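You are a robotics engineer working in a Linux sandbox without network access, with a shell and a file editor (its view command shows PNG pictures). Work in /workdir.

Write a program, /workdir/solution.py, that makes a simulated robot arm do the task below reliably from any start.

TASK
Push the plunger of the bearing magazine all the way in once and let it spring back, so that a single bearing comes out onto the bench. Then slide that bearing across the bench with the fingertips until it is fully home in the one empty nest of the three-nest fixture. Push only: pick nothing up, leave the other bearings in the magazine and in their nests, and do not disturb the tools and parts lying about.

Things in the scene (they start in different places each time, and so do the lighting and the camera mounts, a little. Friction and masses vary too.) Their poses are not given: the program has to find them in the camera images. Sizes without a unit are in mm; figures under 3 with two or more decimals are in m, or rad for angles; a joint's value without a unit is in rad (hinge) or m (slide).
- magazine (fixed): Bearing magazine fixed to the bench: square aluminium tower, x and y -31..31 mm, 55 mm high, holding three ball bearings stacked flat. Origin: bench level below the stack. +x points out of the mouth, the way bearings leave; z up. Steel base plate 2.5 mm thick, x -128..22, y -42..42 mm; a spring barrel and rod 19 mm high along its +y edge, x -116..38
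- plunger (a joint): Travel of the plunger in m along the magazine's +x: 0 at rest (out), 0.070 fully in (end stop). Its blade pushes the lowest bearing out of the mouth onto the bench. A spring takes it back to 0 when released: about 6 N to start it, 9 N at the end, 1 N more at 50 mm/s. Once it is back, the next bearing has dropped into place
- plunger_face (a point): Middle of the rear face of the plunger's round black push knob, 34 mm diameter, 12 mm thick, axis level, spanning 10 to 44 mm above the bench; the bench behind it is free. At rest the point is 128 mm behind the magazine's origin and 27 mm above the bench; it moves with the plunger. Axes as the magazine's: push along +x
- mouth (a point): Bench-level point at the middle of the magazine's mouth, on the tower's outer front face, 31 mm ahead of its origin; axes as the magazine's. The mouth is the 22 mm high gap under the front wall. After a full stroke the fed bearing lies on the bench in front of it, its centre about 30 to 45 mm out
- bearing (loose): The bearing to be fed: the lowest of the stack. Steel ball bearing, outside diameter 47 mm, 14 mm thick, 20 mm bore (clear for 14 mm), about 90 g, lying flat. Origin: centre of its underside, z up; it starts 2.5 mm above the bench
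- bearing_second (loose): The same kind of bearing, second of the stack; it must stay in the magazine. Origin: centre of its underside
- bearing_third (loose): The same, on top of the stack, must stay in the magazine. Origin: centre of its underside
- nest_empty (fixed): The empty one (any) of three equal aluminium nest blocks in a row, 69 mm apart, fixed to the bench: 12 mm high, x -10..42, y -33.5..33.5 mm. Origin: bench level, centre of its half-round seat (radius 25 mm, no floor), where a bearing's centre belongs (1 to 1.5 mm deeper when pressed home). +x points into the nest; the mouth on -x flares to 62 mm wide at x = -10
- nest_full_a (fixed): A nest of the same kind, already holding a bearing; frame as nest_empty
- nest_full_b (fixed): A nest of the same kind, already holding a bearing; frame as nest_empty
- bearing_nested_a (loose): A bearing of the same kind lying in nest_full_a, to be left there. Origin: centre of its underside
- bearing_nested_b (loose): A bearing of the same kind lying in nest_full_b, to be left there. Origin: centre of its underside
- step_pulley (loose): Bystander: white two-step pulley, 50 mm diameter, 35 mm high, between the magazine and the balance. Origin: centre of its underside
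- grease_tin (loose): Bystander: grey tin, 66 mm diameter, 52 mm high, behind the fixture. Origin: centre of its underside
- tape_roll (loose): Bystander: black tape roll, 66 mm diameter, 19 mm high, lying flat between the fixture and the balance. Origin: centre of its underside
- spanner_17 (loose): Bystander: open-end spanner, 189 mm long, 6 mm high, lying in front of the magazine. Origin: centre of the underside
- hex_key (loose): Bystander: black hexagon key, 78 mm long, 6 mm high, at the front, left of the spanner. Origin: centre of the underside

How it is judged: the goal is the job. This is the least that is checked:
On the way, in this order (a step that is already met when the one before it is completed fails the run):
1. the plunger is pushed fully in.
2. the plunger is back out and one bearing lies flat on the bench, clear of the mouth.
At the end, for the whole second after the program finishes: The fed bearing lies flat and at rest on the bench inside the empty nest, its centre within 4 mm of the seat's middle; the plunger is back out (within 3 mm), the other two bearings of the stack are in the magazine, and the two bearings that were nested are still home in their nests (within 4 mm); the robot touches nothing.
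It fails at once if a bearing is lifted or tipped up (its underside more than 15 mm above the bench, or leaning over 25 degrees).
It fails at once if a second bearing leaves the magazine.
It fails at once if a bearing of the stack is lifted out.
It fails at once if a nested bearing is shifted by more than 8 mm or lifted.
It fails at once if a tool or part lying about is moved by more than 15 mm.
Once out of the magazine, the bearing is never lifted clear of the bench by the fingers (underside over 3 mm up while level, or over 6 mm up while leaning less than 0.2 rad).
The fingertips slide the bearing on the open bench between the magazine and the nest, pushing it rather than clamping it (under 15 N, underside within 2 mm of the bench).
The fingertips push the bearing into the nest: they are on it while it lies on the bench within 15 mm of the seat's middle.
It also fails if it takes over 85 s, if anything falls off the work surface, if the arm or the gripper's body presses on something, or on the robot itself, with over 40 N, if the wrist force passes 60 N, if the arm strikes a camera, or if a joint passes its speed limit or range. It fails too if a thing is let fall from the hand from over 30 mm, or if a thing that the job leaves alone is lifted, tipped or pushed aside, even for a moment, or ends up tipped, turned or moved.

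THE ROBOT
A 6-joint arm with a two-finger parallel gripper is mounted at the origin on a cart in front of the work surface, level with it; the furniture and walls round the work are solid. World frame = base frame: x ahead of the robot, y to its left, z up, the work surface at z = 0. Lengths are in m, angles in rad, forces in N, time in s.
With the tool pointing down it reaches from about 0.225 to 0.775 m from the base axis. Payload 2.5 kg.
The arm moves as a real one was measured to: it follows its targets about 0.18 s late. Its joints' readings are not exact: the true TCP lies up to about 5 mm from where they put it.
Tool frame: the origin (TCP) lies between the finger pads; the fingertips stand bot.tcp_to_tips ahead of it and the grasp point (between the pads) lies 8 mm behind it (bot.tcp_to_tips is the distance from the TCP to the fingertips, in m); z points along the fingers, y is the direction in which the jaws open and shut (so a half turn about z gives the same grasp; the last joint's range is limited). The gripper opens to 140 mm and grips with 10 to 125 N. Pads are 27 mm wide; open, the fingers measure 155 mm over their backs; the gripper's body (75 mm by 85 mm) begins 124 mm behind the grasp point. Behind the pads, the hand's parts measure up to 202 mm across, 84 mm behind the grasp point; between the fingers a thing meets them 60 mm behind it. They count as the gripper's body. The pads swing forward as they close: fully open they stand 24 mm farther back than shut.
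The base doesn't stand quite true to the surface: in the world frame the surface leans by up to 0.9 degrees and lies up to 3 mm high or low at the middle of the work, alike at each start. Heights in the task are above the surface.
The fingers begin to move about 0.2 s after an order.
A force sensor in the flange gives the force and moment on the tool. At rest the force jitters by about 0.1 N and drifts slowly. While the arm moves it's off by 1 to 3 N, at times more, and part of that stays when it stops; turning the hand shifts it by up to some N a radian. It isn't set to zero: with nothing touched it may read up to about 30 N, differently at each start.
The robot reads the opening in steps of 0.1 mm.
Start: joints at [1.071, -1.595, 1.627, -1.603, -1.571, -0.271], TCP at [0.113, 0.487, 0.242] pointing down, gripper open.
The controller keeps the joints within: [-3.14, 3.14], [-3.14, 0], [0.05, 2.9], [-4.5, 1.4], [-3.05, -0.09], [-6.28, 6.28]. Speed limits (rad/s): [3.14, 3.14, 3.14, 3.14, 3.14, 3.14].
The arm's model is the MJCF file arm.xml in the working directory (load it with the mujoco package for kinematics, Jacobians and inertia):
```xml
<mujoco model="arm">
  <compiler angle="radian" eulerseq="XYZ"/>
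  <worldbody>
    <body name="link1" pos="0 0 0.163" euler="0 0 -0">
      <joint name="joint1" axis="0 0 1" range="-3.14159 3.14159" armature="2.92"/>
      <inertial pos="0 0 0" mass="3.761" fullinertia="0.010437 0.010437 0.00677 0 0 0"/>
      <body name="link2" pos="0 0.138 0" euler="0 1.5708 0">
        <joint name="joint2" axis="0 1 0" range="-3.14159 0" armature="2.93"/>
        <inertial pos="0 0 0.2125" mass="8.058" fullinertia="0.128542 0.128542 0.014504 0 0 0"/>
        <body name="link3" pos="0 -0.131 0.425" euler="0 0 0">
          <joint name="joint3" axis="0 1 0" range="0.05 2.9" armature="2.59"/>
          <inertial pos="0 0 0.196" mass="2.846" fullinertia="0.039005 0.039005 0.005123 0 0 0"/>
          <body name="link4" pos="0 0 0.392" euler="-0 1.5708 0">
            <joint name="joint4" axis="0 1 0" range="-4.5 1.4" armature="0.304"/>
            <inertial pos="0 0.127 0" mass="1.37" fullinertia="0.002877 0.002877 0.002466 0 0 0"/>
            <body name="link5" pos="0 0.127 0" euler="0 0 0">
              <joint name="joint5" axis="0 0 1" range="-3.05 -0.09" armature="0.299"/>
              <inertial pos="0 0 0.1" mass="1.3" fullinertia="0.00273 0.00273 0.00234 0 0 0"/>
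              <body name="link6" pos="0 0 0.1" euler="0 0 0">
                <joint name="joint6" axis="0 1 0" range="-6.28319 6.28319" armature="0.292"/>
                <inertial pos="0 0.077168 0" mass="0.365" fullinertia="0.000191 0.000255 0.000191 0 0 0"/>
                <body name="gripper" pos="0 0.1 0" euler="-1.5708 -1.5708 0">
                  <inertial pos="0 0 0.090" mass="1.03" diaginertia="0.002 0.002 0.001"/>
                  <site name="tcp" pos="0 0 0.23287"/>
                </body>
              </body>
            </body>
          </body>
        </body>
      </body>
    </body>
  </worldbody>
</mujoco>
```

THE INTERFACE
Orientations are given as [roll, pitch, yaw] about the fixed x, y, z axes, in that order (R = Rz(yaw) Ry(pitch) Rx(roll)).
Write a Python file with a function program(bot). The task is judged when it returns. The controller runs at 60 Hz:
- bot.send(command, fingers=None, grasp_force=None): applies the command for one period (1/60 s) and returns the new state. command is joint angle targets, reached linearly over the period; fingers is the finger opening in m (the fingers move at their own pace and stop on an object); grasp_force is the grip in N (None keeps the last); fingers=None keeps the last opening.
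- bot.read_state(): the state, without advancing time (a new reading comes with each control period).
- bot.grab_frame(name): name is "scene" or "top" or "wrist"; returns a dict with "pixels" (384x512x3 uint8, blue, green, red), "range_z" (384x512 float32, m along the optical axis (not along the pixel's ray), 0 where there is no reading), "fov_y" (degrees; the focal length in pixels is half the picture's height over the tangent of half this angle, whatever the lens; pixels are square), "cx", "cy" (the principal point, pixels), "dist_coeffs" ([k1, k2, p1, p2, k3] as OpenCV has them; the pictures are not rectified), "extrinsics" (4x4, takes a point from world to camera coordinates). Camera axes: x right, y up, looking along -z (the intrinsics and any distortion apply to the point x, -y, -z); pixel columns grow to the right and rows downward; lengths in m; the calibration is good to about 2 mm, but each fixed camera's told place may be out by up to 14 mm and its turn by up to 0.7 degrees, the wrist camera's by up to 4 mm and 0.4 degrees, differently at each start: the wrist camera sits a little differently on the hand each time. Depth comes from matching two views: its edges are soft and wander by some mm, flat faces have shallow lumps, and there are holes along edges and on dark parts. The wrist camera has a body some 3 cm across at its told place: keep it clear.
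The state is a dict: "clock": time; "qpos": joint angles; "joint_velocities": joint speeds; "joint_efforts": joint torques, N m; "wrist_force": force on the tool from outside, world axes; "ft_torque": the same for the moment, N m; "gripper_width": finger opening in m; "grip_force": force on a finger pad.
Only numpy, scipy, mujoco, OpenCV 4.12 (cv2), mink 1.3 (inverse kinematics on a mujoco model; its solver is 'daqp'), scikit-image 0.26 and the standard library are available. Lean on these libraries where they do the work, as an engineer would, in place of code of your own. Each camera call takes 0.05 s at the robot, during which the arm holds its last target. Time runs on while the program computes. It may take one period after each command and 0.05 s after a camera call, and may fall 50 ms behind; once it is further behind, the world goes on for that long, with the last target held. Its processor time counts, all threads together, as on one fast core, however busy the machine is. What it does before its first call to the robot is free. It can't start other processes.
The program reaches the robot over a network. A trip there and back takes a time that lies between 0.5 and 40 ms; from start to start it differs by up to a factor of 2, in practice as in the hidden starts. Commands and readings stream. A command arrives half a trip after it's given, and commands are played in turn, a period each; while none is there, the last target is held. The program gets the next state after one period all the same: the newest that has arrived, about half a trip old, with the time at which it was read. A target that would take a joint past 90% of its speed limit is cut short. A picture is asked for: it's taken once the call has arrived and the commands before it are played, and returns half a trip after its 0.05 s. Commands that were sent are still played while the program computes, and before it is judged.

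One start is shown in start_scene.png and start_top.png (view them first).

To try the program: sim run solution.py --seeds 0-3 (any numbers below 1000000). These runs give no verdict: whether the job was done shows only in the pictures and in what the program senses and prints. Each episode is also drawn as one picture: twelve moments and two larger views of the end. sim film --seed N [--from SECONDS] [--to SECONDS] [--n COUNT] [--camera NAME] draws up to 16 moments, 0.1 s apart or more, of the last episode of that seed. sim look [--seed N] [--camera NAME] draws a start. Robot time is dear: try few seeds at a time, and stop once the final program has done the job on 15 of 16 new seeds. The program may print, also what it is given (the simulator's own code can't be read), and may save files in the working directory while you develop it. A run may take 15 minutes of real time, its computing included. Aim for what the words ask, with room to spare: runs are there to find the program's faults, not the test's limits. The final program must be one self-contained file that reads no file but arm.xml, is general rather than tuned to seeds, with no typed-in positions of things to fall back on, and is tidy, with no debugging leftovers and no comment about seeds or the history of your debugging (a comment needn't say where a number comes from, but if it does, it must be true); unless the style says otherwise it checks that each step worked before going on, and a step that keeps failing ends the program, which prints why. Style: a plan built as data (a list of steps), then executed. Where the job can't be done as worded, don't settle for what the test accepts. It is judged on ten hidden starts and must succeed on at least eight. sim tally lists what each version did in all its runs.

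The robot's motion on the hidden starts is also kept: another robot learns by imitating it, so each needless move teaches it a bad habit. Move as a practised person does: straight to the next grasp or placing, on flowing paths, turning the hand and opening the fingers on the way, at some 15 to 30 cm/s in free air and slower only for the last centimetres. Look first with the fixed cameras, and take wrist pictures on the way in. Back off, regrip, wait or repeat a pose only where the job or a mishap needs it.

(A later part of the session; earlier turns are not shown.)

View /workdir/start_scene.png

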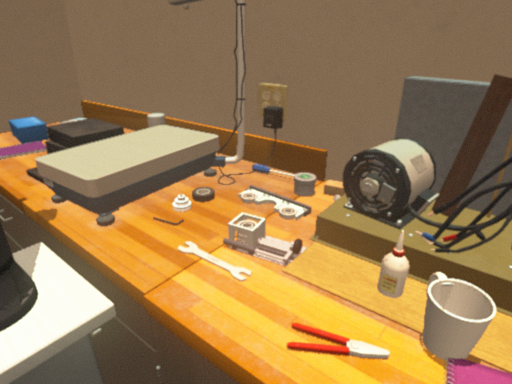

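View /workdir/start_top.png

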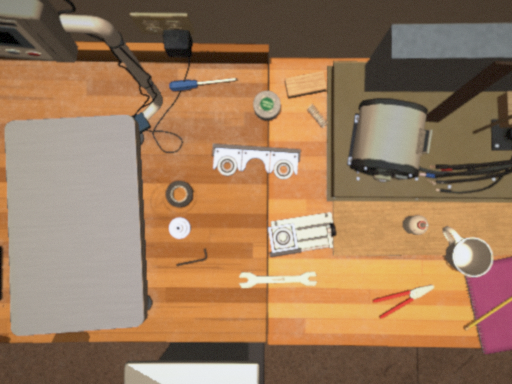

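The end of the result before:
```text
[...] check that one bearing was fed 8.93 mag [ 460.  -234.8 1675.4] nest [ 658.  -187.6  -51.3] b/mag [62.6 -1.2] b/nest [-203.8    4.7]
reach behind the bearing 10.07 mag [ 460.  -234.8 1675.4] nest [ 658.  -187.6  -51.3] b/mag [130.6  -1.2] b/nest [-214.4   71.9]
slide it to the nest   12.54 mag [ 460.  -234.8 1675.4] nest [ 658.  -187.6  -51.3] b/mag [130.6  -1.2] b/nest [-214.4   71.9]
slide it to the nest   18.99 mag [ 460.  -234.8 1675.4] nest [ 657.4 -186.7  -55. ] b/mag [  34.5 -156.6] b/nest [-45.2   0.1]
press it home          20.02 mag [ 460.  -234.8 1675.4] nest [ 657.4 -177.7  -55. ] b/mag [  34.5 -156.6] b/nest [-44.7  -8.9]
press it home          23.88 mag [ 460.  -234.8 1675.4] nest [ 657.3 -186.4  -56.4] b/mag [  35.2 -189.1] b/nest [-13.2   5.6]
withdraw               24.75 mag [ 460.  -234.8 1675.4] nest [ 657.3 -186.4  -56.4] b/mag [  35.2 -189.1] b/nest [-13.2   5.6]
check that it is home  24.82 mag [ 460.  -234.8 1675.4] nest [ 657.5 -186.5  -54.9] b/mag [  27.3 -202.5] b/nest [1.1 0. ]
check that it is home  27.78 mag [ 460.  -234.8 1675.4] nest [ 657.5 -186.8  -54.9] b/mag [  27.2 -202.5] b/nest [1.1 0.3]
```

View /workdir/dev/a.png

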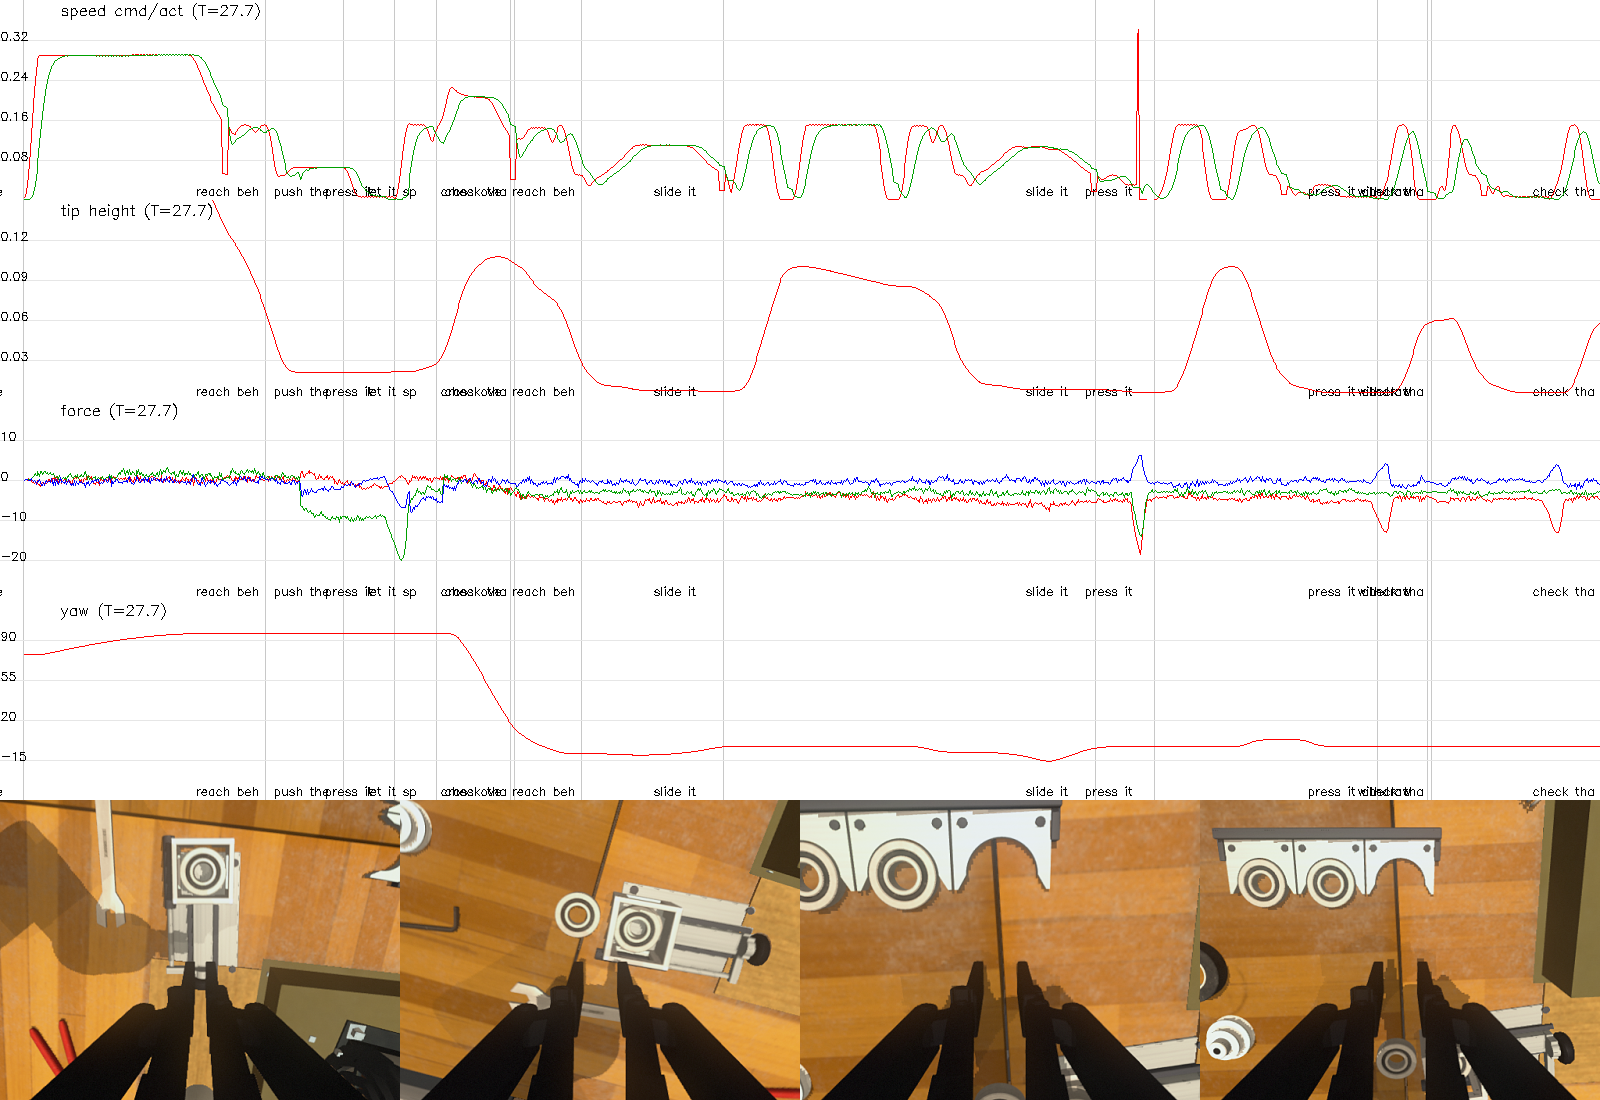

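```bash
cd /workdir; cat solution.py | head -330; python -m pyflakes solution.py; awk 'length>110' solution.py
```

```bash
cd /workdir; tail -n +331 solution.py
```

```text
"""Feed one bearing from the magazine and slide it into the empty nest.

The top camera finds the magazine and the fixture; wrist pictures taken on the way refine
them and find the fed bearing. The nearly shut fingers push the plunger to its stop. Opened
a little, their two front edges then cradle the bearing's rim from behind and steer it home.

A planar pose is (x, y, yaw). A hand pose is (x, y, z, yaw) of the point between the
fingertips, fingers down; the hand pushes along its yaw, the side the wrist camera is on.
Units are m, rad, N and s, except in the drawings of the parts, which are in mm.
"""
from collections import deque
from functools import partial
from itertools import product
from typing import Callable, NamedTuple

import cv2
import mink
import mujoco
import numpy as np
from scipy.ndimage import gaussian_filter, map_coordinates, morphological_gradient
from scipy.optimize import least_squares
from scipy.spatial import cKDTree
from scipy.spatial.transform import Rotation

cv2.setNumThreads(1)

PERIOD = 1 / 60
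REACH = (0.225, 0.775)          # from the base axis, tool pointing down

# The parts
KNOB_REST = -0.128              # rear face of the knob, along the magazine's x
KNOB_THICKNESS = 0.012
STROKE = 0.070
PLATE_THICKNESS = 0.0025
MOUTH = 0.031
FED_BEARING = 0.064             # about where a fed bearing stops, along the magazine's x
BEARING_RADIUS = 0.0235
BEARING_HEIGHT = 0.014
NEST_PITCH = 0.069
SEAT_DEPTH = 0.0015             # how far past the seat's middle a bearing goes when pressed home

# The hand
PAD_HALF_WIDTH = 0.0135
PAD_THICKNESS = 0.0075
OPEN_PAD_SETBACK = 0.024
FULL_OPENING = 0.140
KNOB_OPENING = 0.008
CRADLE_OPENING = 0.026
# From the middle of the fingertips to the centre of a bearing cradled by their front edges
CRADLE_REACH = PAD_HALF_WIDTH + np.sqrt(BEARING_RADIUS ** 2 - (CRADLE_OPENING / 2) ** 2)
LANDING_GAP = 0.005             # the fingers come down this far short of cradling the bearing
FORCE_DRIFT = 20.0              # how much of a force change is put down to a radian of turning
CRADLE_SLANT = np.radians(18)   # how far the bearing's course may differ from the hand's yaw

# Fingertip heights above the bench
OVER_TOWER = 0.085
ON_KNOB = 0.020
LANDING = 0.009                 # still above the flat tools lying about
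SLIDING = 0.0055

# Speeds
TRAVEL, NEAR, SLIDE, PUSH, EASE, CREEP = 0.29, 0.15, 0.11, 0.065, 0.05, 0.006
TURN_RADIUS = 0.13              # a radian of yaw takes as long as this much travel

TRIES = 3


class StepFailed(Exception):
    """A step's check did not hold."""


def require(condition, reason):
    if not condition:
        raise StepFailed(reason)


# ---------------------------------------------------------------- plane geometry

def wrap(angle):
    return (angle + np.pi) % (2 * np.pi) - np.pi


def heading(yaw):
    return np.stack([np.cos(yaw), np.sin(yaw)], -1)


def rotation(yaw):
    return np.array([[np.cos(yaw), -np.sin(yaw)], [np.sin(yaw), np.cos(yaw)]])


def to_world(pose, xy):
    return np.asarray(xy) @ rotation(pose[2]).T + pose[:2]


def to_local(pose, xy):
    return (np.asarray(xy) - pose[:2]) @ rotation(pose[2])


def bezier(a, b, c, d, count=30):
    t = np.linspace(0, 1, count)[:, None]
    return (1 - t) ** 3 * a + 3 * t * (1 - t) ** 2 * b + 3 * t ** 2 * (1 - t) * c + t ** 3 * d


def arc_length(points):
    return np.r_[0, np.cumsum(np.linalg.norm(np.diff(points, axis=0), axis=1))]


def slowing(poses, fast, slow, distance):
    """A speed for each pose, falling from `fast` to `slow` over the last `distance`."""
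    done = arc_length(poses[:, :2])
    return np.interp(done[-1] - done, [0, distance], [slow, fast])


# ---------------------------------------------------------------- the parts, seen from above

def box(x, y, x0, x1, y0, y1):
    return (x >= x0) & (x <= x1) & (y >= y0) & (y <= y1)


def draw_bearing(x, y):
    radius = np.hypot(x, y)
    return 14.0 * ((radius > 10) & (radius < 23.5))


def draw_magazine(stacked, x, y):
    return np.max([
        2.5 * box(x, y, -128, 22, -42, 42),                                     # base plate
        8 * box(x, y, -116, -31, -18, 18),                                      # guides
        16 * box(x, y, -116, -31, -12, 12),                                     # blade
        19 * box(x, y, -31, 38, 31, 41),                                        # spring barrel
        15 * box(x, y, -116, -31, 33, 39),                                      # rod
        40 * box(x, y, -128, -116, -16, 16),                                    # knob
        55 * (box(x, y, -31, 31, -31, 31) & ~box(x, y, -25, 25, -25, 25)),      # tower
        (2.5 + 14 * stacked) * (draw_bearing(x, y) > 0),                        # stack
    ], axis=0)


def draw_fixture(empty, x, y):
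    """The origin is the middle nest's; all nests (-1, 0, 1) but `empty` hold a bearing."""
    layers = [20.0 * box(x, y, 42, 52, -107, 107)]                              # back rail
    for slot in (-1, 0, 1):
        across = y - 69 * slot
        hollow = (np.hypot(x, across) < 25) | ((x < 0) & (abs(across) < 25 - 0.6 * x))
        layers.append(12 * (box(x, across, -10, 42, -33.5, 33.5) & ~hollow))
        if slot != empty:
            layers.append(draw_bearing(x, across))
    return np.max(layers, axis=0)


class Shape:
    """A part's height map on a 1 mm grid, which can be fitted to measured points."""

    def __init__(self, draw, x_range, y_range):
        self.low = np.array([x_range[0], y_range[0]]) / 1000
        self.high = np.array([x_range[1], y_range[1]]) / 1000
        x, y = np.mgrid[x_range[0]:x_range[1] + 1, y_range[0]:y_range[1] + 1]
        self.height = draw(x, y) / 1000
        self.blurred = {blur: gaussian_filter(self.height, blur) for blur in (1, 3)}
        self.faces = 1.0 * ((self.height > 0.010) & (morphological_gradient(self.height, 5) == 0))
        self.metal = gaussian_filter(1.0 * (self.height > 0), 3)
        self.footprint = np.argwhere(self.height > 0) / 1000 + self.low

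    def covers(self, pose, xy):
        local = to_local(pose, xy)
        return np.all((local > self.low) & (local < self.high), axis=1)

    def sample(self, layer, pose, xy):
        cells = (to_local(pose, xy) - self.low) * 1000
        return map_coordinates(layer, cells.T, order=1, mode="nearest")

    def fit(self, pose, view, blurs=(3, 1), turn=True, colour=False):
        """Refine `pose` to the view's heights, and to its colours if asked."""
        pose = np.array(pose, float)
        free = 3 if turn else 2
        for blur in blurs:
            chosen = np.flatnonzero(self.covers(pose, view.xy))
            require(len(chosen) > 100, "the part is out of view")
            chosen = chosen[::len(chosen) // 2500 + 1]
            xy, height, grey = view.xy[chosen], view.height[chosen], view.grey[chosen]

            def residuals(values):
                trial = np.r_[values, pose[free:]]
                errors = [self.sample(self.blurred[blur], trial, xy) - height]
                if colour:
                    errors.append(0.015 * (self.sample(self.metal, trial, xy) - grey))
                return np.concatenate(errors)

            pose[:free] = least_squares(residuals, pose[:free], loss="soft_l1", f_scale=0.004,
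                                        x_scale=[0.001, 0.001, 0.01][:free], ftol=1e-3,
                                        max_nfev=12).x
        return pose

    def agreement(self, pose, view, tolerance=0.004):
        """The share of points on the part's raised faces that lie at the expected height."""
        view = view.only(self.covers(pose, view.xy))
        view = view.only(self.sample(self.faces, pose, view.xy) > 0.9)
        if len(view.xy) < 50:
            return 0.0
        return np.mean(abs(view.height - self.sample(self.height, pose, view.xy)) < tolerance)

    def search(self, view, centre, radius, yaws, cell):
        """The mismatch and coarse pose of the best match within `radius` of `centre`."""
        def features(height, grey):
            return np.dstack([np.clip(height, 0, 0.08) / 0.02, grey]).astype(np.float32)

        size = 2 * int(radius / cell) + 1
        index = np.rint((view.xy - centre) / cell).astype(int) + size // 2
        inside = np.all((index >= 0) & (index < size), axis=1)
        flat = index[inside] @ [size, 1]
        count, height, grey = (
            gaussian_filter(np.bincount(flat, weights, size * size).reshape(size, size), 0.6)
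            for weights in (np.ones(len(flat)), view.height[inside], view.grey[inside]))
        image = features(height / (count + 1e-6), grey / (count + 1e-6))
        step = round(cell * 1000)
        template = features(self.blurred[3][::step, ::step], self.metal[::step, ::step])
        candidates = []
        for yaw in yaws:
            turn = cv2.getRotationMatrix2D((size // 2, size // 2), -np.degrees(yaw), 1)
            turned = cv2.warpAffine(image, turn, (size, size))
            cost, _, (column, row), _ = cv2.minMaxLoc(
                cv2.matchTemplate(turned, template, cv2.TM_SQDIFF))
            origin = (np.array([row, column]) - size // 2) * cell - self.low
            candidates.append((cost, *to_world(np.r_[centre, yaw], origin), yaw))
        cost, *pose = min(candidates)
        return cost, np.array(pose)


BEARING = Shape(draw_bearing, (-28, 28), (-28, 28))
MAGAZINE, FED_MAGAZINE = (Shape(partial(draw_magazine, stacked), (-135, 45), (-50, 50)) for stacked in (3, 2))
FIXTURES = {empty: Shape(partial(draw_fixture, empty), (-35, 60), (-115, 115)) for empty in (-1, 0, 1)}


# ---------------------------------------------------------------- cameras

class View(NamedTuple):
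    """Measured points: place, height above the bench, and colour from wood (0) to grey (1)."""
    xy: np.ndarray
    height: np.ndarray
    grey: np.ndarray
    bench: np.ndarray           # the plane z = bench . (x, y, 1)

    def only(self, keep):
        return View(self.xy[keep], self.height[keep], self.grey[keep], self.bench)


def fit_bench(points):
    """The dominant level plane near z = 0."""
    points = points[abs(points[:, 2]) < 0.04]
    require(len(points) > 1000, "the bench is out of view")
    points = points[::len(points) // 3000 + 1]
    design = np.c_[points[:, :2], np.ones(len(points))]
    plane = np.array([0, 0, np.median(points[:, 2])])
    for band in (0.008, 0.005, 0.004, 0.003, 0.002, 0.002):
        on = abs(design @ plane - points[:, 2]) < band
        plane = np.linalg.lstsq(design[on], points[on, 2], rcond=None)[0]
    return plane


class Camera:
    def __init__(self, frame, stride):
        rows, columns = frame["range_z"].shape
        focal = rows / 2 / np.tan(np.radians(frame["fov_y"]) / 2)
        self.matrix = np.array([[focal, 0, frame["cx"]], [0, focal, frame["cy"]], [0, 0, 1]])
        self.distortion = np.asarray(frame["dist_coeffs"], float)
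        self.pick = np.s_[::stride, ::stride]
        v, u = np.mgrid[:rows:stride, :columns:stride]
        flat = cv2.undistortPoints(np.dstack([u, v]).reshape(-1, 1, 2).astype(np.float32),
                                   self.matrix, self.distortion)[:, 0]
        self.rays = np.c_[flat[:, 0], -flat[:, 1], -np.ones(len(flat))]
        self.correction = np.eye(4)     # takes true camera coordinates to the told ones

    def project(self, points):
        return cv2.projectPoints(points * [1, -1, -1], np.zeros(3), np.zeros(3),
                                 self.matrix, self.distortion)[0][:, 0]

    def view(self, frame, ceiling):
        """The points within the arm's reach that lie less than `ceiling` above the bench."""
        depth = frame["range_z"][self.pick]
        place = np.linalg.inv(frame["extrinsics"]) @ self.correction
        points = (self.rays * depth.reshape(-1, 1)) @ place[:3, :3].T + place[:3, 3]
        radius = np.hypot(points[:, 0], points[:, 1])
        valid = (depth.ravel() > 0) & (radius > REACH[0]) & (radius < REACH[1])
        bench = fit_bench(points[valid])
        height = points[:, 2] - points[:, :2] @ bench[:2] - bench[2]
        above = ((height > ceiling).reshape(depth.shape) & (depth > 0)).astype(np.uint8)
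        valid &= cv2.dilate(above, np.ones((5, 5), np.uint8)).ravel() == 0
        blue, _, red = frame["pixels"][self.pick].reshape(-1, 3).T
        grey = np.clip((blue / (red + 1.0) - 0.5) / 0.3, 0, 1)
        return View(points[:, :2], np.maximum(height, 0), grey, bench).only(valid)

    def calibrate_on_fingertips(self, frame, tool, tcp_to_tips):
        """Correct the wrist camera's told mount so that the wide-open pads appear where they are."""
        tip, inner = tcp_to_tips - OPEN_PAD_SETBACK, FULL_OPENING / 2
        edges, along = [], np.linspace(-1, 1, 9)
        for side in (-1, 1):            # each pad's end edge and inner edge: point, a point beyond
            for t in along:
                end = np.array([PAD_HALF_WIDTH, side * (inner + PAD_THICKNESS * (0.5 + 0.2 * t)), tip])
                face = np.array([0.008 * t, side * inner, tip])
                edges += [(end, end + [0.001, 0, 0]), (face, face - [0, side * 0.001, 0])]
        to_camera = frame["extrinsics"] @ tool
        points, beyond = np.swapaxes(edges, 0, 1) @ to_camera[:3, :3].T + to_camera[:3, 3]
        normals = self.project(beyond) - self.project(points)
        normals /= np.linalg.norm(normals, axis=1, keepdims=True)
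        brightness = frame["pixels"].mean(axis=2)

        def across_edges(pixels, offsets):
            at = pixels[:, None] + offsets[:, None] * normals[:, None]
            return map_coordinates(brightness, [at[..., 1], at[..., 0]], order=1)

        def moved(values):
            return Rotation.from_rotvec([0, 0, values[3]]).apply(points) + values[:3]

        told = self.project(points)
        shifts = np.array(list(product(range(-14, 15), repeat=2)))
        contrast = [np.diff(np.log(across_edges(told + shift, np.array([-2, 2])) + 10)).sum()
                    for shift in shifts]
        guess = told + shifts[np.argmax(contrast)]
        offsets = np.arange(-5, 5.01, 0.1)
        rise = gaussian_filter(across_edges(guess, offsets), (0, 6), order=(0, 1), mode="nearest")
        seen = guess + offsets[np.argmax(rise, axis=1), None] * normals
        fit = least_squares(lambda values: np.sum((self.project(moved(values)) - seen) * normals, 1),
                            np.zeros(4), loss="soft_l1", f_scale=0.3, x_scale=0.001)
        if np.median(abs(fit.fun)) < 0.7 and np.linalg.norm(fit.x[:3]) < 0.009:
            to_true = np.eye(4)
            to_true[:3, :3] = Rotation.from_rotvec([0, 0, fit.x[3]]).as_matrix()
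            to_true[:3, 3] = fit.x[:3]
            self.correction = np.linalg.inv(to_true)
        else:
            print("The fingertips were not seen clearly: using the wrist camera's told mount.")

        np.radians(np.arange(-42, 43, 6)), (-2, -0.7, 0, 0.7, 2), (0.25, 0.5, 0.75), (0.2, 0.4)))).T[..., None]
    require(distance_map(obstacles, *region)(fingers[best]).min() > 0.0015, "there is no room for the fingers")
    require(bearing_room[best].min() > min(0, bearing_room[best, 0] - 0.0015), "there is no clear way to the nest")
        self.arm.follow([self.arm.lead - np.r_[0.005 * heading(self.magazine[2]), 0, 0]], EASE, force_limit=45)
        speeds = np.minimum(np.interp(done, [0, 0.05], [0.8 * EASE, SLIDE]), slowing(route, SLIDE, EASE, 0.04))
```

```text

# ---------------------------------------------------------------- the arm

class Arm:
    """Leads a point along polylines and streams its smoothed course, so that moves flow on."""

    WINDOW = np.hanning(20)[1:-1] / np.hanning(20).sum()

    def __init__(self, bot):
        self.kinematics = mink.Configuration(mujoco.MjModel.from_xml_path("arm.xml"))
        self.task = mink.FrameTask("tcp", "site", position_cost=1.0, orientation_cost=1.0)
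        self.bot = bot
        self.state = bot.read_state()
        self.joints = np.array(self.state["qpos"])
        self.opening = None
        self.forces = deque([self.tool()[:3, :3].T @ self.state["wrist_force"]], maxlen=12)   # tool axes
        self.zero_force()
        self.lead = np.zeros(4)
        self.lead = self.pose()
        self.trail = deque([self.lead] * len(self.WINDOW), maxlen=len(self.WINDOW))

    def tool(self):
        self.kinematics.update(np.array(self.state["qpos"]))
        return self.kinematics.get_transform_frame_to_world("tcp", "site").as_matrix()

    def pose(self):
        """The measured hand pose."""
        tool = self.tool()
        yaw = self.nearest_yaw(np.arctan2(tool[1, 0], tool[0, 0]))
        return np.r_[tool[:3, 3] + self.bot.tcp_to_tips * tool[:3, 2], yaw]

    def nearest_yaw(self, yaw):
        return self.lead[3] + wrap(yaw - self.lead[3])

    def zero_force(self):
        self.force_zero = np.mean(self.forces, axis=0)

    def force(self):
        return np.mean(list(self.forces)[-2:], axis=0) - self.force_zero

    def resistance(self):
        """The force opposing the hand's push."""
        return -self.force()[0]

    def halt(self):
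        """Drop whatever motion is still to come and stay where the hand is."""
        self.trail.extend([self.WINDOW @ np.array(self.trail)] * len(self.WINDOW))
        self.lead = self.pose()

    def recoil(self):
        """After a knock, turn the target back at once: the hand itself stops late."""
        pose = self.pose()
        self.lead = pose - 0.7 * (self.WINDOW @ np.array(self.trail) - pose)
        self.trail.extend([self.lead] * len(self.WINDOW))
        for _ in self.WINDOW:
            self.tick()

    def tick(self):
        self.trail.append(self.lead)
        x, y, z, yaw = self.WINDOW @ np.array(self.trail)
        self.task.set_target(mink.SE3.from_rotation_and_translation(
            mink.SO3.from_rpy_radians(np.pi, 0, yaw), np.array([x, y, z + self.bot.tcp_to_tips])))
        self.kinematics.update(self.joints)
        for _ in range(2):
            velocity = mink.solve_ik(self.kinematics, [self.task], PERIOD, "daqp", damping=1e-8)
            self.kinematics.integrate_inplace(velocity, PERIOD)
        self.joints = self.kinematics.q.copy()
        before = self.pose()[3]
        self.state = self.bot.send(self.joints, fingers=self.opening)
        self.forces.append(self.tool()[:3, :3].T @ self.state["wrist_force"])
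        drift = FORCE_DRIFT * abs(self.pose()[3] - before)
        self.force_zero += np.clip(self.force(), -drift, drift)

    def follow(self, poses, speeds, until=None, force_limit=20.0):
        """Lead through `poses`, each at its speed. Returns True as soon as `until()` holds."""
        poses = np.vstack([self.lead, poses])
        lengths = np.diff(arc_length(poses * [1, 1, 1, TURN_RADIUS]))
        times = np.r_[0, np.cumsum(lengths / speeds + 1e-9)]
        for time in np.arange(PERIOD, times[-1] + PERIOD, PERIOD):
            self.lead = np.array([np.interp(time, times, column) for column in poses.T])
            self.tick()
            if until is not None and until():
                return True
            force = np.linalg.norm(self.force())
            if force > force_limit:
                self.recoil()
                raise StepFailed(f"the hand met {force:.0f} N on its way")
        return False

    def catch_up(self, distance):
        """Let the hand come within `distance` of the point it is being led to."""
        for _ in range(60):
            if np.linalg.norm((self.pose() - self.lead) * [1, 1, 1, TURN_RADIUS]) < distance:
                break
            self.tick()


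# ---------------------------------------------------------------- the bearing's route

CRADLE_CORNERS = np.array([(ahead - CRADLE_REACH, side * (CRADLE_OPENING / 2 + PAD_THICKNESS))
                           for ahead in np.linspace(-PAD_HALF_WIDTH, PAD_HALF_WIDTH, 3)
                           for side in (-1, 1)])


def distance_map(points, centre, radius):
    """A function giving the distance to the nearest of `points`, good to 1 mm round `centre`."""
    size = int(2000 * radius)

    def cells(xy):
        index = np.clip(np.rint((xy - centre + radius) * 1000).astype(int), 0, size - 1)
        return index[..., 0], index[..., 1]

    free = np.ones((size, size), np.uint8)
    free[cells(points)] = 0
    distances = cv2.distanceTransform(free, cv2.DIST_L2, 5) / 1000
    return lambda xy: distances[cells(xy)]


def plan_route(start, nest, obstacles, flat):
    """Poses (bearing x, y, hand yaw) of a short, gentle, clear course to the nest's mouth.

    `obstacles` are points on things that bar the way. `flat` are points on tools that bar
    the bearing's way, but that the fingers may land over.
    """
    depth, aside = to_local(nest, start)
    if depth > -0.045:                  # already at the mouth: aim at the back of the seat
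        return np.array([[*start, nest[2] + np.arctan2(-aside, BEARING_RADIUS - depth)]])
    gate = to_world(nest, [-0.028, 0])
    span = np.linalg.norm(gate - start)
    course, slant, out, into = np.array(list(product(
        np.radians(np.arange(-42, 43, 6)), (-2, -0.7, 0, 0.7, 2), (0.25, 0.5, 0.75), (0.2, 0.4)))).T[..., None]
    lines = bezier(start, start + span * out[..., None] * heading(nest[2] + course),
                   gate - span * into[..., None] * heading(nest[2]), gate)
    tangents = np.gradient(lines, axis=1, edge_order=2)
    courses = wrap(np.arctan2(tangents[..., 1], tangents[..., 0]) - nest[2])
    steady = (course + slant * CRADLE_SLANT) * np.linspace(1, 0, lines.shape[1])
    yaws = nest[2] + courses + CRADLE_SLANT * np.tanh((steady - courses) / CRADLE_SLANT)
    effort = np.sum(np.linalg.norm(np.diff(lines, axis=1), axis=2)
                    + 0.02 * abs(np.diff(yaws)) + 0.05 * np.diff(courses) ** 2, axis=1)

    ahead, left = heading(yaws[..., None]), heading(yaws[..., None] + np.pi / 2)
    fingers = lines[:, :, None] + CRADLE_CORNERS[:, :1] * ahead + CRADLE_CORNERS[:, 1:] * left
    region = (start + gate) / 2, span / 2 + 0.1
    room_at = distance_map(np.vstack([obstacles, flat]), *region)
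    finger_room, bearing_room = room_at(fingers).min(axis=2), room_at(lines) - BEARING_RADIUS
    tightness = np.exp(-np.array([finger_room, bearing_room]) / 0.004)
    best = np.argmin(effort + 0.4 * (tightness.max(axis=2) + tightness.mean(axis=2)).sum(axis=0))
    require(distance_map(obstacles, *region)(fingers[best]).min() > 0.0015, "there is no room for the fingers")
    require(bearing_room[best].min() > min(0, bearing_room[best, 0] - 0.0015), "there is no clear way to the nest")
    return np.c_[lines[best], yaws[best]]


# ---------------------------------------------------------------- the job

class Job:
    """What is known of the scene, and the steps that act on it."""

    def __init__(self, bot):
        self.bot = bot
        self.arm = Arm(bot)
        self.wrist = None           # Camera
        self.bench = None           # plane
        self.magazine = None        # pose
        self.fixture = None         # pose of the middle nest
        self.empty = None           # which nest is the empty one
        self.clutter = None         # View of everything else
        self.bearing = None         # centre
        self.route = None           # planar poses of the bearing, with the hand's yaw
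        self.spring = None          # the plunger's force near the end of its stroke

    @property
    def nest(self):
        return np.r_[to_world(self.fixture, [0, NEST_PITCH * self.empty]), self.fixture[2]]

    def hand(self, xy, height, yaw):
        return np.r_[xy, self.bench @ [*xy, 1] + height, self.arm.nearest_yaw(yaw)]

    def at_plunger(self, face, height):
        """The hand pose with the pads' front edges at `face` along the magazine's x."""
        return self.hand(to_world(self.magazine, [face - PAD_HALF_WIDTH, 0]), height, self.magazine[2])

    def cradling(self, pose, height, gap=0.0):
        """The hand pose `gap` short of cradling a bearing at the planar `pose`."""
        return self.hand(to_world(pose, [-CRADLE_REACH - gap, 0]), height, pose[2])

    def at_nest(self, depth):
        return self.cradling(self.nest, SLIDING, gap=-depth)

    def cradle(self):
        """Where the centre of a bearing cradled by the fingers is now."""
        return to_world(self.arm.pose()[[0, 1, 3]], [CRADLE_REACH, 0])

    def look(self):
        view = self.wrist.view(self.bot.grab_frame("wrist"), ceiling=0.065)
        self.bench = view.bench
        return view

    def find_bearing(self, view, near, radius):
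        """The centre of the loose bearing, which must lie flat on the bench."""
        loose = np.linalg.norm(view.xy - near, axis=1) < radius * 1.5
        view = view.only(loose)
        known = (MAGAZINE.sample(MAGAZINE.metal, self.magazine, view.xy)
                 + FIXTURES[self.empty].sample(FIXTURES[self.empty].metal, self.fixture, view.xy))
        view = view.only(known < 0.4)
        pose = BEARING.fit(BEARING.search(view, near, radius, [0.0], 0.002)[1], view, turn=False)
        require(BEARING.agreement(pose, view, 0.002) > 0.7, "no loose bearing is seen lying flat")
        return pose[:2]

    def refit_fixture(self, view):
        """Refine the fixture's pose, leaving the loose bearing's surroundings out."""
        view = view.only(np.linalg.norm(view.xy - self.bearing, axis=1) > BEARING_RADIUS + 0.003)
        pose = FIXTURES[self.empty].fit(self.fixture, view)
        require(FIXTURES[self.empty].agreement(pose, view) > 0.7, "the fixture is not where expected")
        self.fixture = pose

    def stack_count(self, view):
        radius = np.linalg.norm(view.xy - self.magazine[:2], axis=1)
        ring = (radius > 0.012) & (radius < 0.021)
        require(ring.sum() > 20, "the stack is not seen")
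        return round((np.median(view.height[ring]) - PLATE_THICKNESS) / BEARING_HEIGHT)

    def survey(self):
        if self.wrist is None:
            frame = self.bot.grab_frame("wrist")
            self.wrist = Camera(frame, stride=2)
            self.wrist.calibrate_on_fingertips(frame, self.arm.tool(), self.bot.tcp_to_tips)
        frame = self.bot.grab_frame("top")
        view = Camera(frame, stride=1).view(frame, ceiling=0.3)
        self.bench = view.bench
        middle, yaws = np.array([np.mean(REACH), 0]), np.radians(np.arange(-180, 180, 10))
        _, pose = MAGAZINE.search(view, middle, 0.42, yaws, 0.008)
        self.magazine = MAGAZINE.fit(pose, view, (3, 3), colour=True)
        require(MAGAZINE.agreement(self.magazine, view, 0.010) > 0.6, "the magazine is not seen")
        matches = {empty: shape.search(view, middle, 0.42, yaws, 0.008) for empty, shape in FIXTURES.items()}
        self.empty = min(matches, key=lambda empty: matches[empty][0])
        shape = FIXTURES[self.empty]
        self.fixture = shape.fit(matches[self.empty][1], view, (3, 3), colour=True)
        require(shape.agreement(self.fixture, view, 0.007) > 0.6, "the fixture is not seen")
        things = (view.height > 0.012) | ((view.height > 0.003) & (view.grey > 0.9))
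        things &= ~MAGAZINE.covers(self.magazine, view.xy) & ~shape.covers(self.fixture, view.xy)
        near = view.only(things & (np.linalg.norm(view.xy - self.nest[:2], axis=1) < 0.35))
        neighbours = cKDTree(near.xy).query_ball_point(near.xy, 0.005, return_length=True)
        self.clutter = near.only(neighbours >= 5)

    def reach_knob(self):
        arm = self.arm
        arm.opening = KNOB_OPENING
        start, hover = arm.lead, self.at_plunger(KNOB_REST + 0.012, OVER_TOWER + 0.020)
        level = [np.r_[start[:2] + share * (hover - start)[:2], max(start[2], hover[2]), hover[3]]
                 for share in (0.5, 0.8)]
        curve = bezier(start, *level, hover)
        arm.follow(curve, slowing(curve, TRAVEL, NEAR, 0.10))

        view = self.look()
        tower = (view.height > 0.048) & (np.linalg.norm(view.xy - self.magazine[:2], axis=1) < 0.075)
        require(tower.sum() > 100, "the tower is not in the wrist camera's view")
        found = MAGAZINE.fit(np.r_[view.xy[tower].mean(axis=0), self.magazine[2]], view)
        require(MAGAZINE.agreement(found, view) > 0.65, "the magazine is not where expected")
        shift = found[:2] - self.magazine[:2]       # the top camera's error, common to all it saw
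        self.magazine, self.fixture = found, self.fixture + [*shift, 0]
        self.clutter = self.clutter._replace(xy=self.clutter.xy + shift)
        require(self.stack_count(view) == 3, "the magazine does not hold three bearings")

        arm.follow([self.at_plunger(KNOB_REST - 0.018, 0.068),
                    self.at_plunger(KNOB_REST - 0.014, ON_KNOB)], NEAR)

    def push_plunger(self):
        arm = self.arm
        arm.follow([self.at_plunger(KNOB_REST - 0.004, ON_KNOB)], EASE)
        arm.zero_force()
        arm.follow([self.at_plunger(KNOB_REST + STROKE - 0.001, ON_KNOB)], PUSH, force_limit=30)
        self.spring = arm.resistance()
        require(self.spring > 3, "the plunger's spring is not felt")

    def press_to_stop(self):
        arm, stop = self.arm, KNOB_REST + STROKE
        stopped = arm.follow([self.at_plunger(stop + 0.012, ON_KNOB)], CREEP,
                             until=lambda: arm.resistance() > self.spring + 6, force_limit=38)
        arm.halt()
        short = stop - PAD_HALF_WIDTH - to_local(self.magazine, arm.lead[:2])[0]
        require(stopped, "the plunger's end stop is not felt")
        require(short < 0.003, f"the plunger jammed {short * 1000:.0f} mm short of its stop")

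    def ease_off(self):
        """Unload the plunger without letting it far enough back for the stack to drop."""
        self.arm.follow([self.arm.lead - np.r_[0.005 * heading(self.magazine[2]), 0, 0]], EASE, force_limit=45)
        self.arm.catch_up(0.002)

    def release_plunger(self):
        self.arm.follow([self.at_plunger(KNOB_REST - 0.006, ON_KNOB + 0.008),
                         self.at_plunger(KNOB_REST - 0.010, 0.060)], NEAR, force_limit=45)

    def cross_tower(self):
        arm = self.arm
        self.bearing = to_world(self.magazine, [FED_BEARING, 0])
        arm.opening = CRADLE_OPENING
        side = np.sign(to_local(self.magazine, self.nest[:2])[1])
        yaw = self.magazine[2] + side * (np.pi / 2 + CRADLE_SLANT / 3)
        hover = self.cradling(np.r_[self.bearing, yaw], OVER_TOWER, LANDING_GAP)
        risen = self.at_plunger(KNOB_REST, OVER_TOWER + 0.030)
        curve = bezier(arm.lead, risen, hover + [0, 0, 0.035, 0], hover)
        arm.follow(curve, slowing(curve, TRAVEL, NEAR, 0.06), force_limit=30)

    def check_feed(self):
        view = self.look()
        found = FED_MAGAZINE.fit(self.magazine, view)
        require(FED_MAGAZINE.agreement(found, view) > 0.4, "the magazine is not where expected")
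        self.magazine = found
        along, across = to_local(self.magazine, view.xy).T
        knob = (view.height > 0.034) & (abs(across) < 0.012) & (along > KNOB_REST - 0.01) & (along < -0.042)
        require(knob.sum() > 10, "the plunger's knob is not seen")
        crest = knob & (view.height >= np.median(view.height[knob]))
        travel = np.percentile(along[crest], 90) - KNOB_THICKNESS - KNOB_REST
        require(travel < 0.003, f"the plunger is still {travel * 1000:.0f} mm in")
        require(self.stack_count(view) == 2, "the magazine does not hold two bearings")
        self.bearing = self.find_bearing(view, self.bearing, 0.075)
        require(to_local(self.magazine, self.bearing)[0] > MOUTH + BEARING_RADIUS,
                "the bearing is not clear of the mouth")

    def reach_bearing(self):
        arm = self.arm
        tall = self.clutter.height > 0.014
        obstacles = np.vstack([to_world(self.magazine, MAGAZINE.footprint), self.clutter.xy[tall],
                               to_world(self.fixture, FIXTURES[self.empty].footprint)])
        self.route = plan_route(self.bearing, self.nest, obstacles, self.clutter.xy[~tall])
        over, low, landed = (self.cradling(self.route[0], height, LANDING_GAP)
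                             for height in (0.068, 0.025, LANDING))
        arm.follow([over, low], NEAR, force_limit=30)
        arm.zero_force()
        arm.follow([landed], EASE, force_limit=12)

    def slide_bearing(self):
        arm, route = self.arm, self.route
        done = arc_length(route[:, :2])
        heights = np.interp(done, [0.010, 0.040], [LANDING, SLIDING])
        speeds = np.minimum(np.interp(done, [0, 0.05], [0.8 * EASE, SLIDE]), slowing(route, SLIDE, EASE, 0.04))
        arm.follow([self.cradling(pose, height) for pose, height in zip(route, heights)], speeds,
                   force_limit=8)
        arm.catch_up(0.025)
        view = self.look()
        self.bearing = self.find_bearing(view, self.cradle(), 0.06)
        require(np.linalg.norm(self.bearing - self.cradle()) < 0.012, "the bearing slipped off the fingers")
        self.refit_fixture(view)

    def press_home(self):
        arm = self.arm

        def depth():
            return to_local(self.nest, self.cradle())[0]

        def is_seated():
            return arm.resistance() > (3 if depth() > -0.001 else 7)

        lined_up = np.clip(depth(), -0.015, -0.0015)
        arm.follow([self.at_nest(lined_up), self.at_nest(-0.0015)], [EASE, 0.6 * EASE], force_limit=12)
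        arm.zero_force()
        seated = arm.follow([self.at_nest(SEAT_DEPTH + 0.008)], CREEP, until=is_seated)
        arm.halt()
        require(seated, "the back of the seat is not felt")
        require(depth() > -0.003, f"the bearing jammed {-depth() * 1000:.0f} mm short of the seat")

    def withdraw(self, height=0.060):
        """Draw the fingers back from what they were pushing, and up."""
        arm = self.arm
        xy, back, yaw = arm.lead[:2], -heading(arm.lead[3]), arm.lead[3]
        unloaded = arm.lead + np.r_[0.005 * back, 0.003, 0]
        arm.follow([unloaded, self.hand(xy + 0.008 * back, height, yaw)], [EASE, NEAR], force_limit=50)
        arm.catch_up(0.003)

    def check_home(self):
        view = self.look()
        self.bearing = self.find_bearing(view, self.nest[:2], 0.06)
        self.refit_fixture(view)
        miss = np.linalg.norm(to_local(self.nest, self.bearing) - [SEAT_DEPTH / 2, 0])
        require(miss < 0.002, f"the bearing is {miss * 1000:.1f} mm from home")

    def rise(self):
        self.withdraw(OVER_TOWER + 0.015)
        self.arm.zero_force()

    def inspect_magazine(self):
        """Stand back from the magazine's side, where the knob and the mouth are both in view."""
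        side = np.r_[to_world(self.magazine, [-0.020, 0.020]), self.magazine[2] - np.pi / 2]
        self.arm.follow([self.cradling(side, OVER_TOWER + 0.030)], NEAR, force_limit=30)
        self.arm.catch_up(0.003)

    def relocate_bearing(self):
        """Look for the bearing from here, or else from behind where it was last seen."""
        try:
            self.bearing = self.find_bearing(self.look(), self.cradle(), 0.12)
        except StepFailed:
            self.arm.follow([self.cradling(np.r_[self.bearing, self.nest[2]], OVER_TOWER, gap=0.020)], NEAR)
            self.arm.catch_up(0.005)
            self.bearing = self.find_bearing(self.look(), self.bearing, 0.12)


# ---------------------------------------------------------------- the plan

class Step(NamedTuple):
    name: str
    action: Callable
    recovery: tuple = ()        # the actions that lead up to another try


REFIND = (Job.rise, Job.relocate_bearing)

PLAN = [
    Step("find the magazine and the fixture", Job.survey),
    Step("reach behind the knob", Job.reach_knob, (Job.rise,)),
    Step("push the plunger in", Job.push_plunger, (Job.release_plunger, Job.reach_knob)),
    Step("press it to its stop", Job.press_to_stop, (Job.ease_off,)),
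    Step("let it spring back", Job.release_plunger),
    Step("cross over the tower", Job.cross_tower, (Job.rise,)),
    Step("check that one bearing was fed", Job.check_feed, (Job.inspect_magazine,)),
    Step("reach behind the bearing", Job.reach_bearing, REFIND),
    Step("slide it to the nest", Job.slide_bearing, (*REFIND, Job.reach_bearing)),
    Step("press it home", Job.press_home, (*REFIND, Job.reach_bearing, Job.slide_bearing)),
    Step("withdraw", Job.withdraw),
    Step("check that it is home", Job.check_home,
         (Job.relocate_bearing, Job.reach_bearing, Job.slide_bearing, Job.press_home, Job.withdraw)),
]


def attempt(job, step):
    """Carry out a step, recovering between tries. Returns whether it worked."""
    for number in range(1, TRIES + 1):
        try:
            for action in (*(step.recovery if number > 1 else ()), step.action):
                action(job)
            return True
        except StepFailed as failure:
            print(f"Try {number} to {step.name} failed: {failure}.")
    return False


def program(bot):
    job = Job(bot)
    for step in PLAN:
        if not attempt(job, step):
            print(f"Giving up: could not {step.name}.")
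            if step is not PLAN[0]:
                attempt(job, Step("move clear", Job.rise))
            return
    print("The fed bearing is home in the empty nest.")
```

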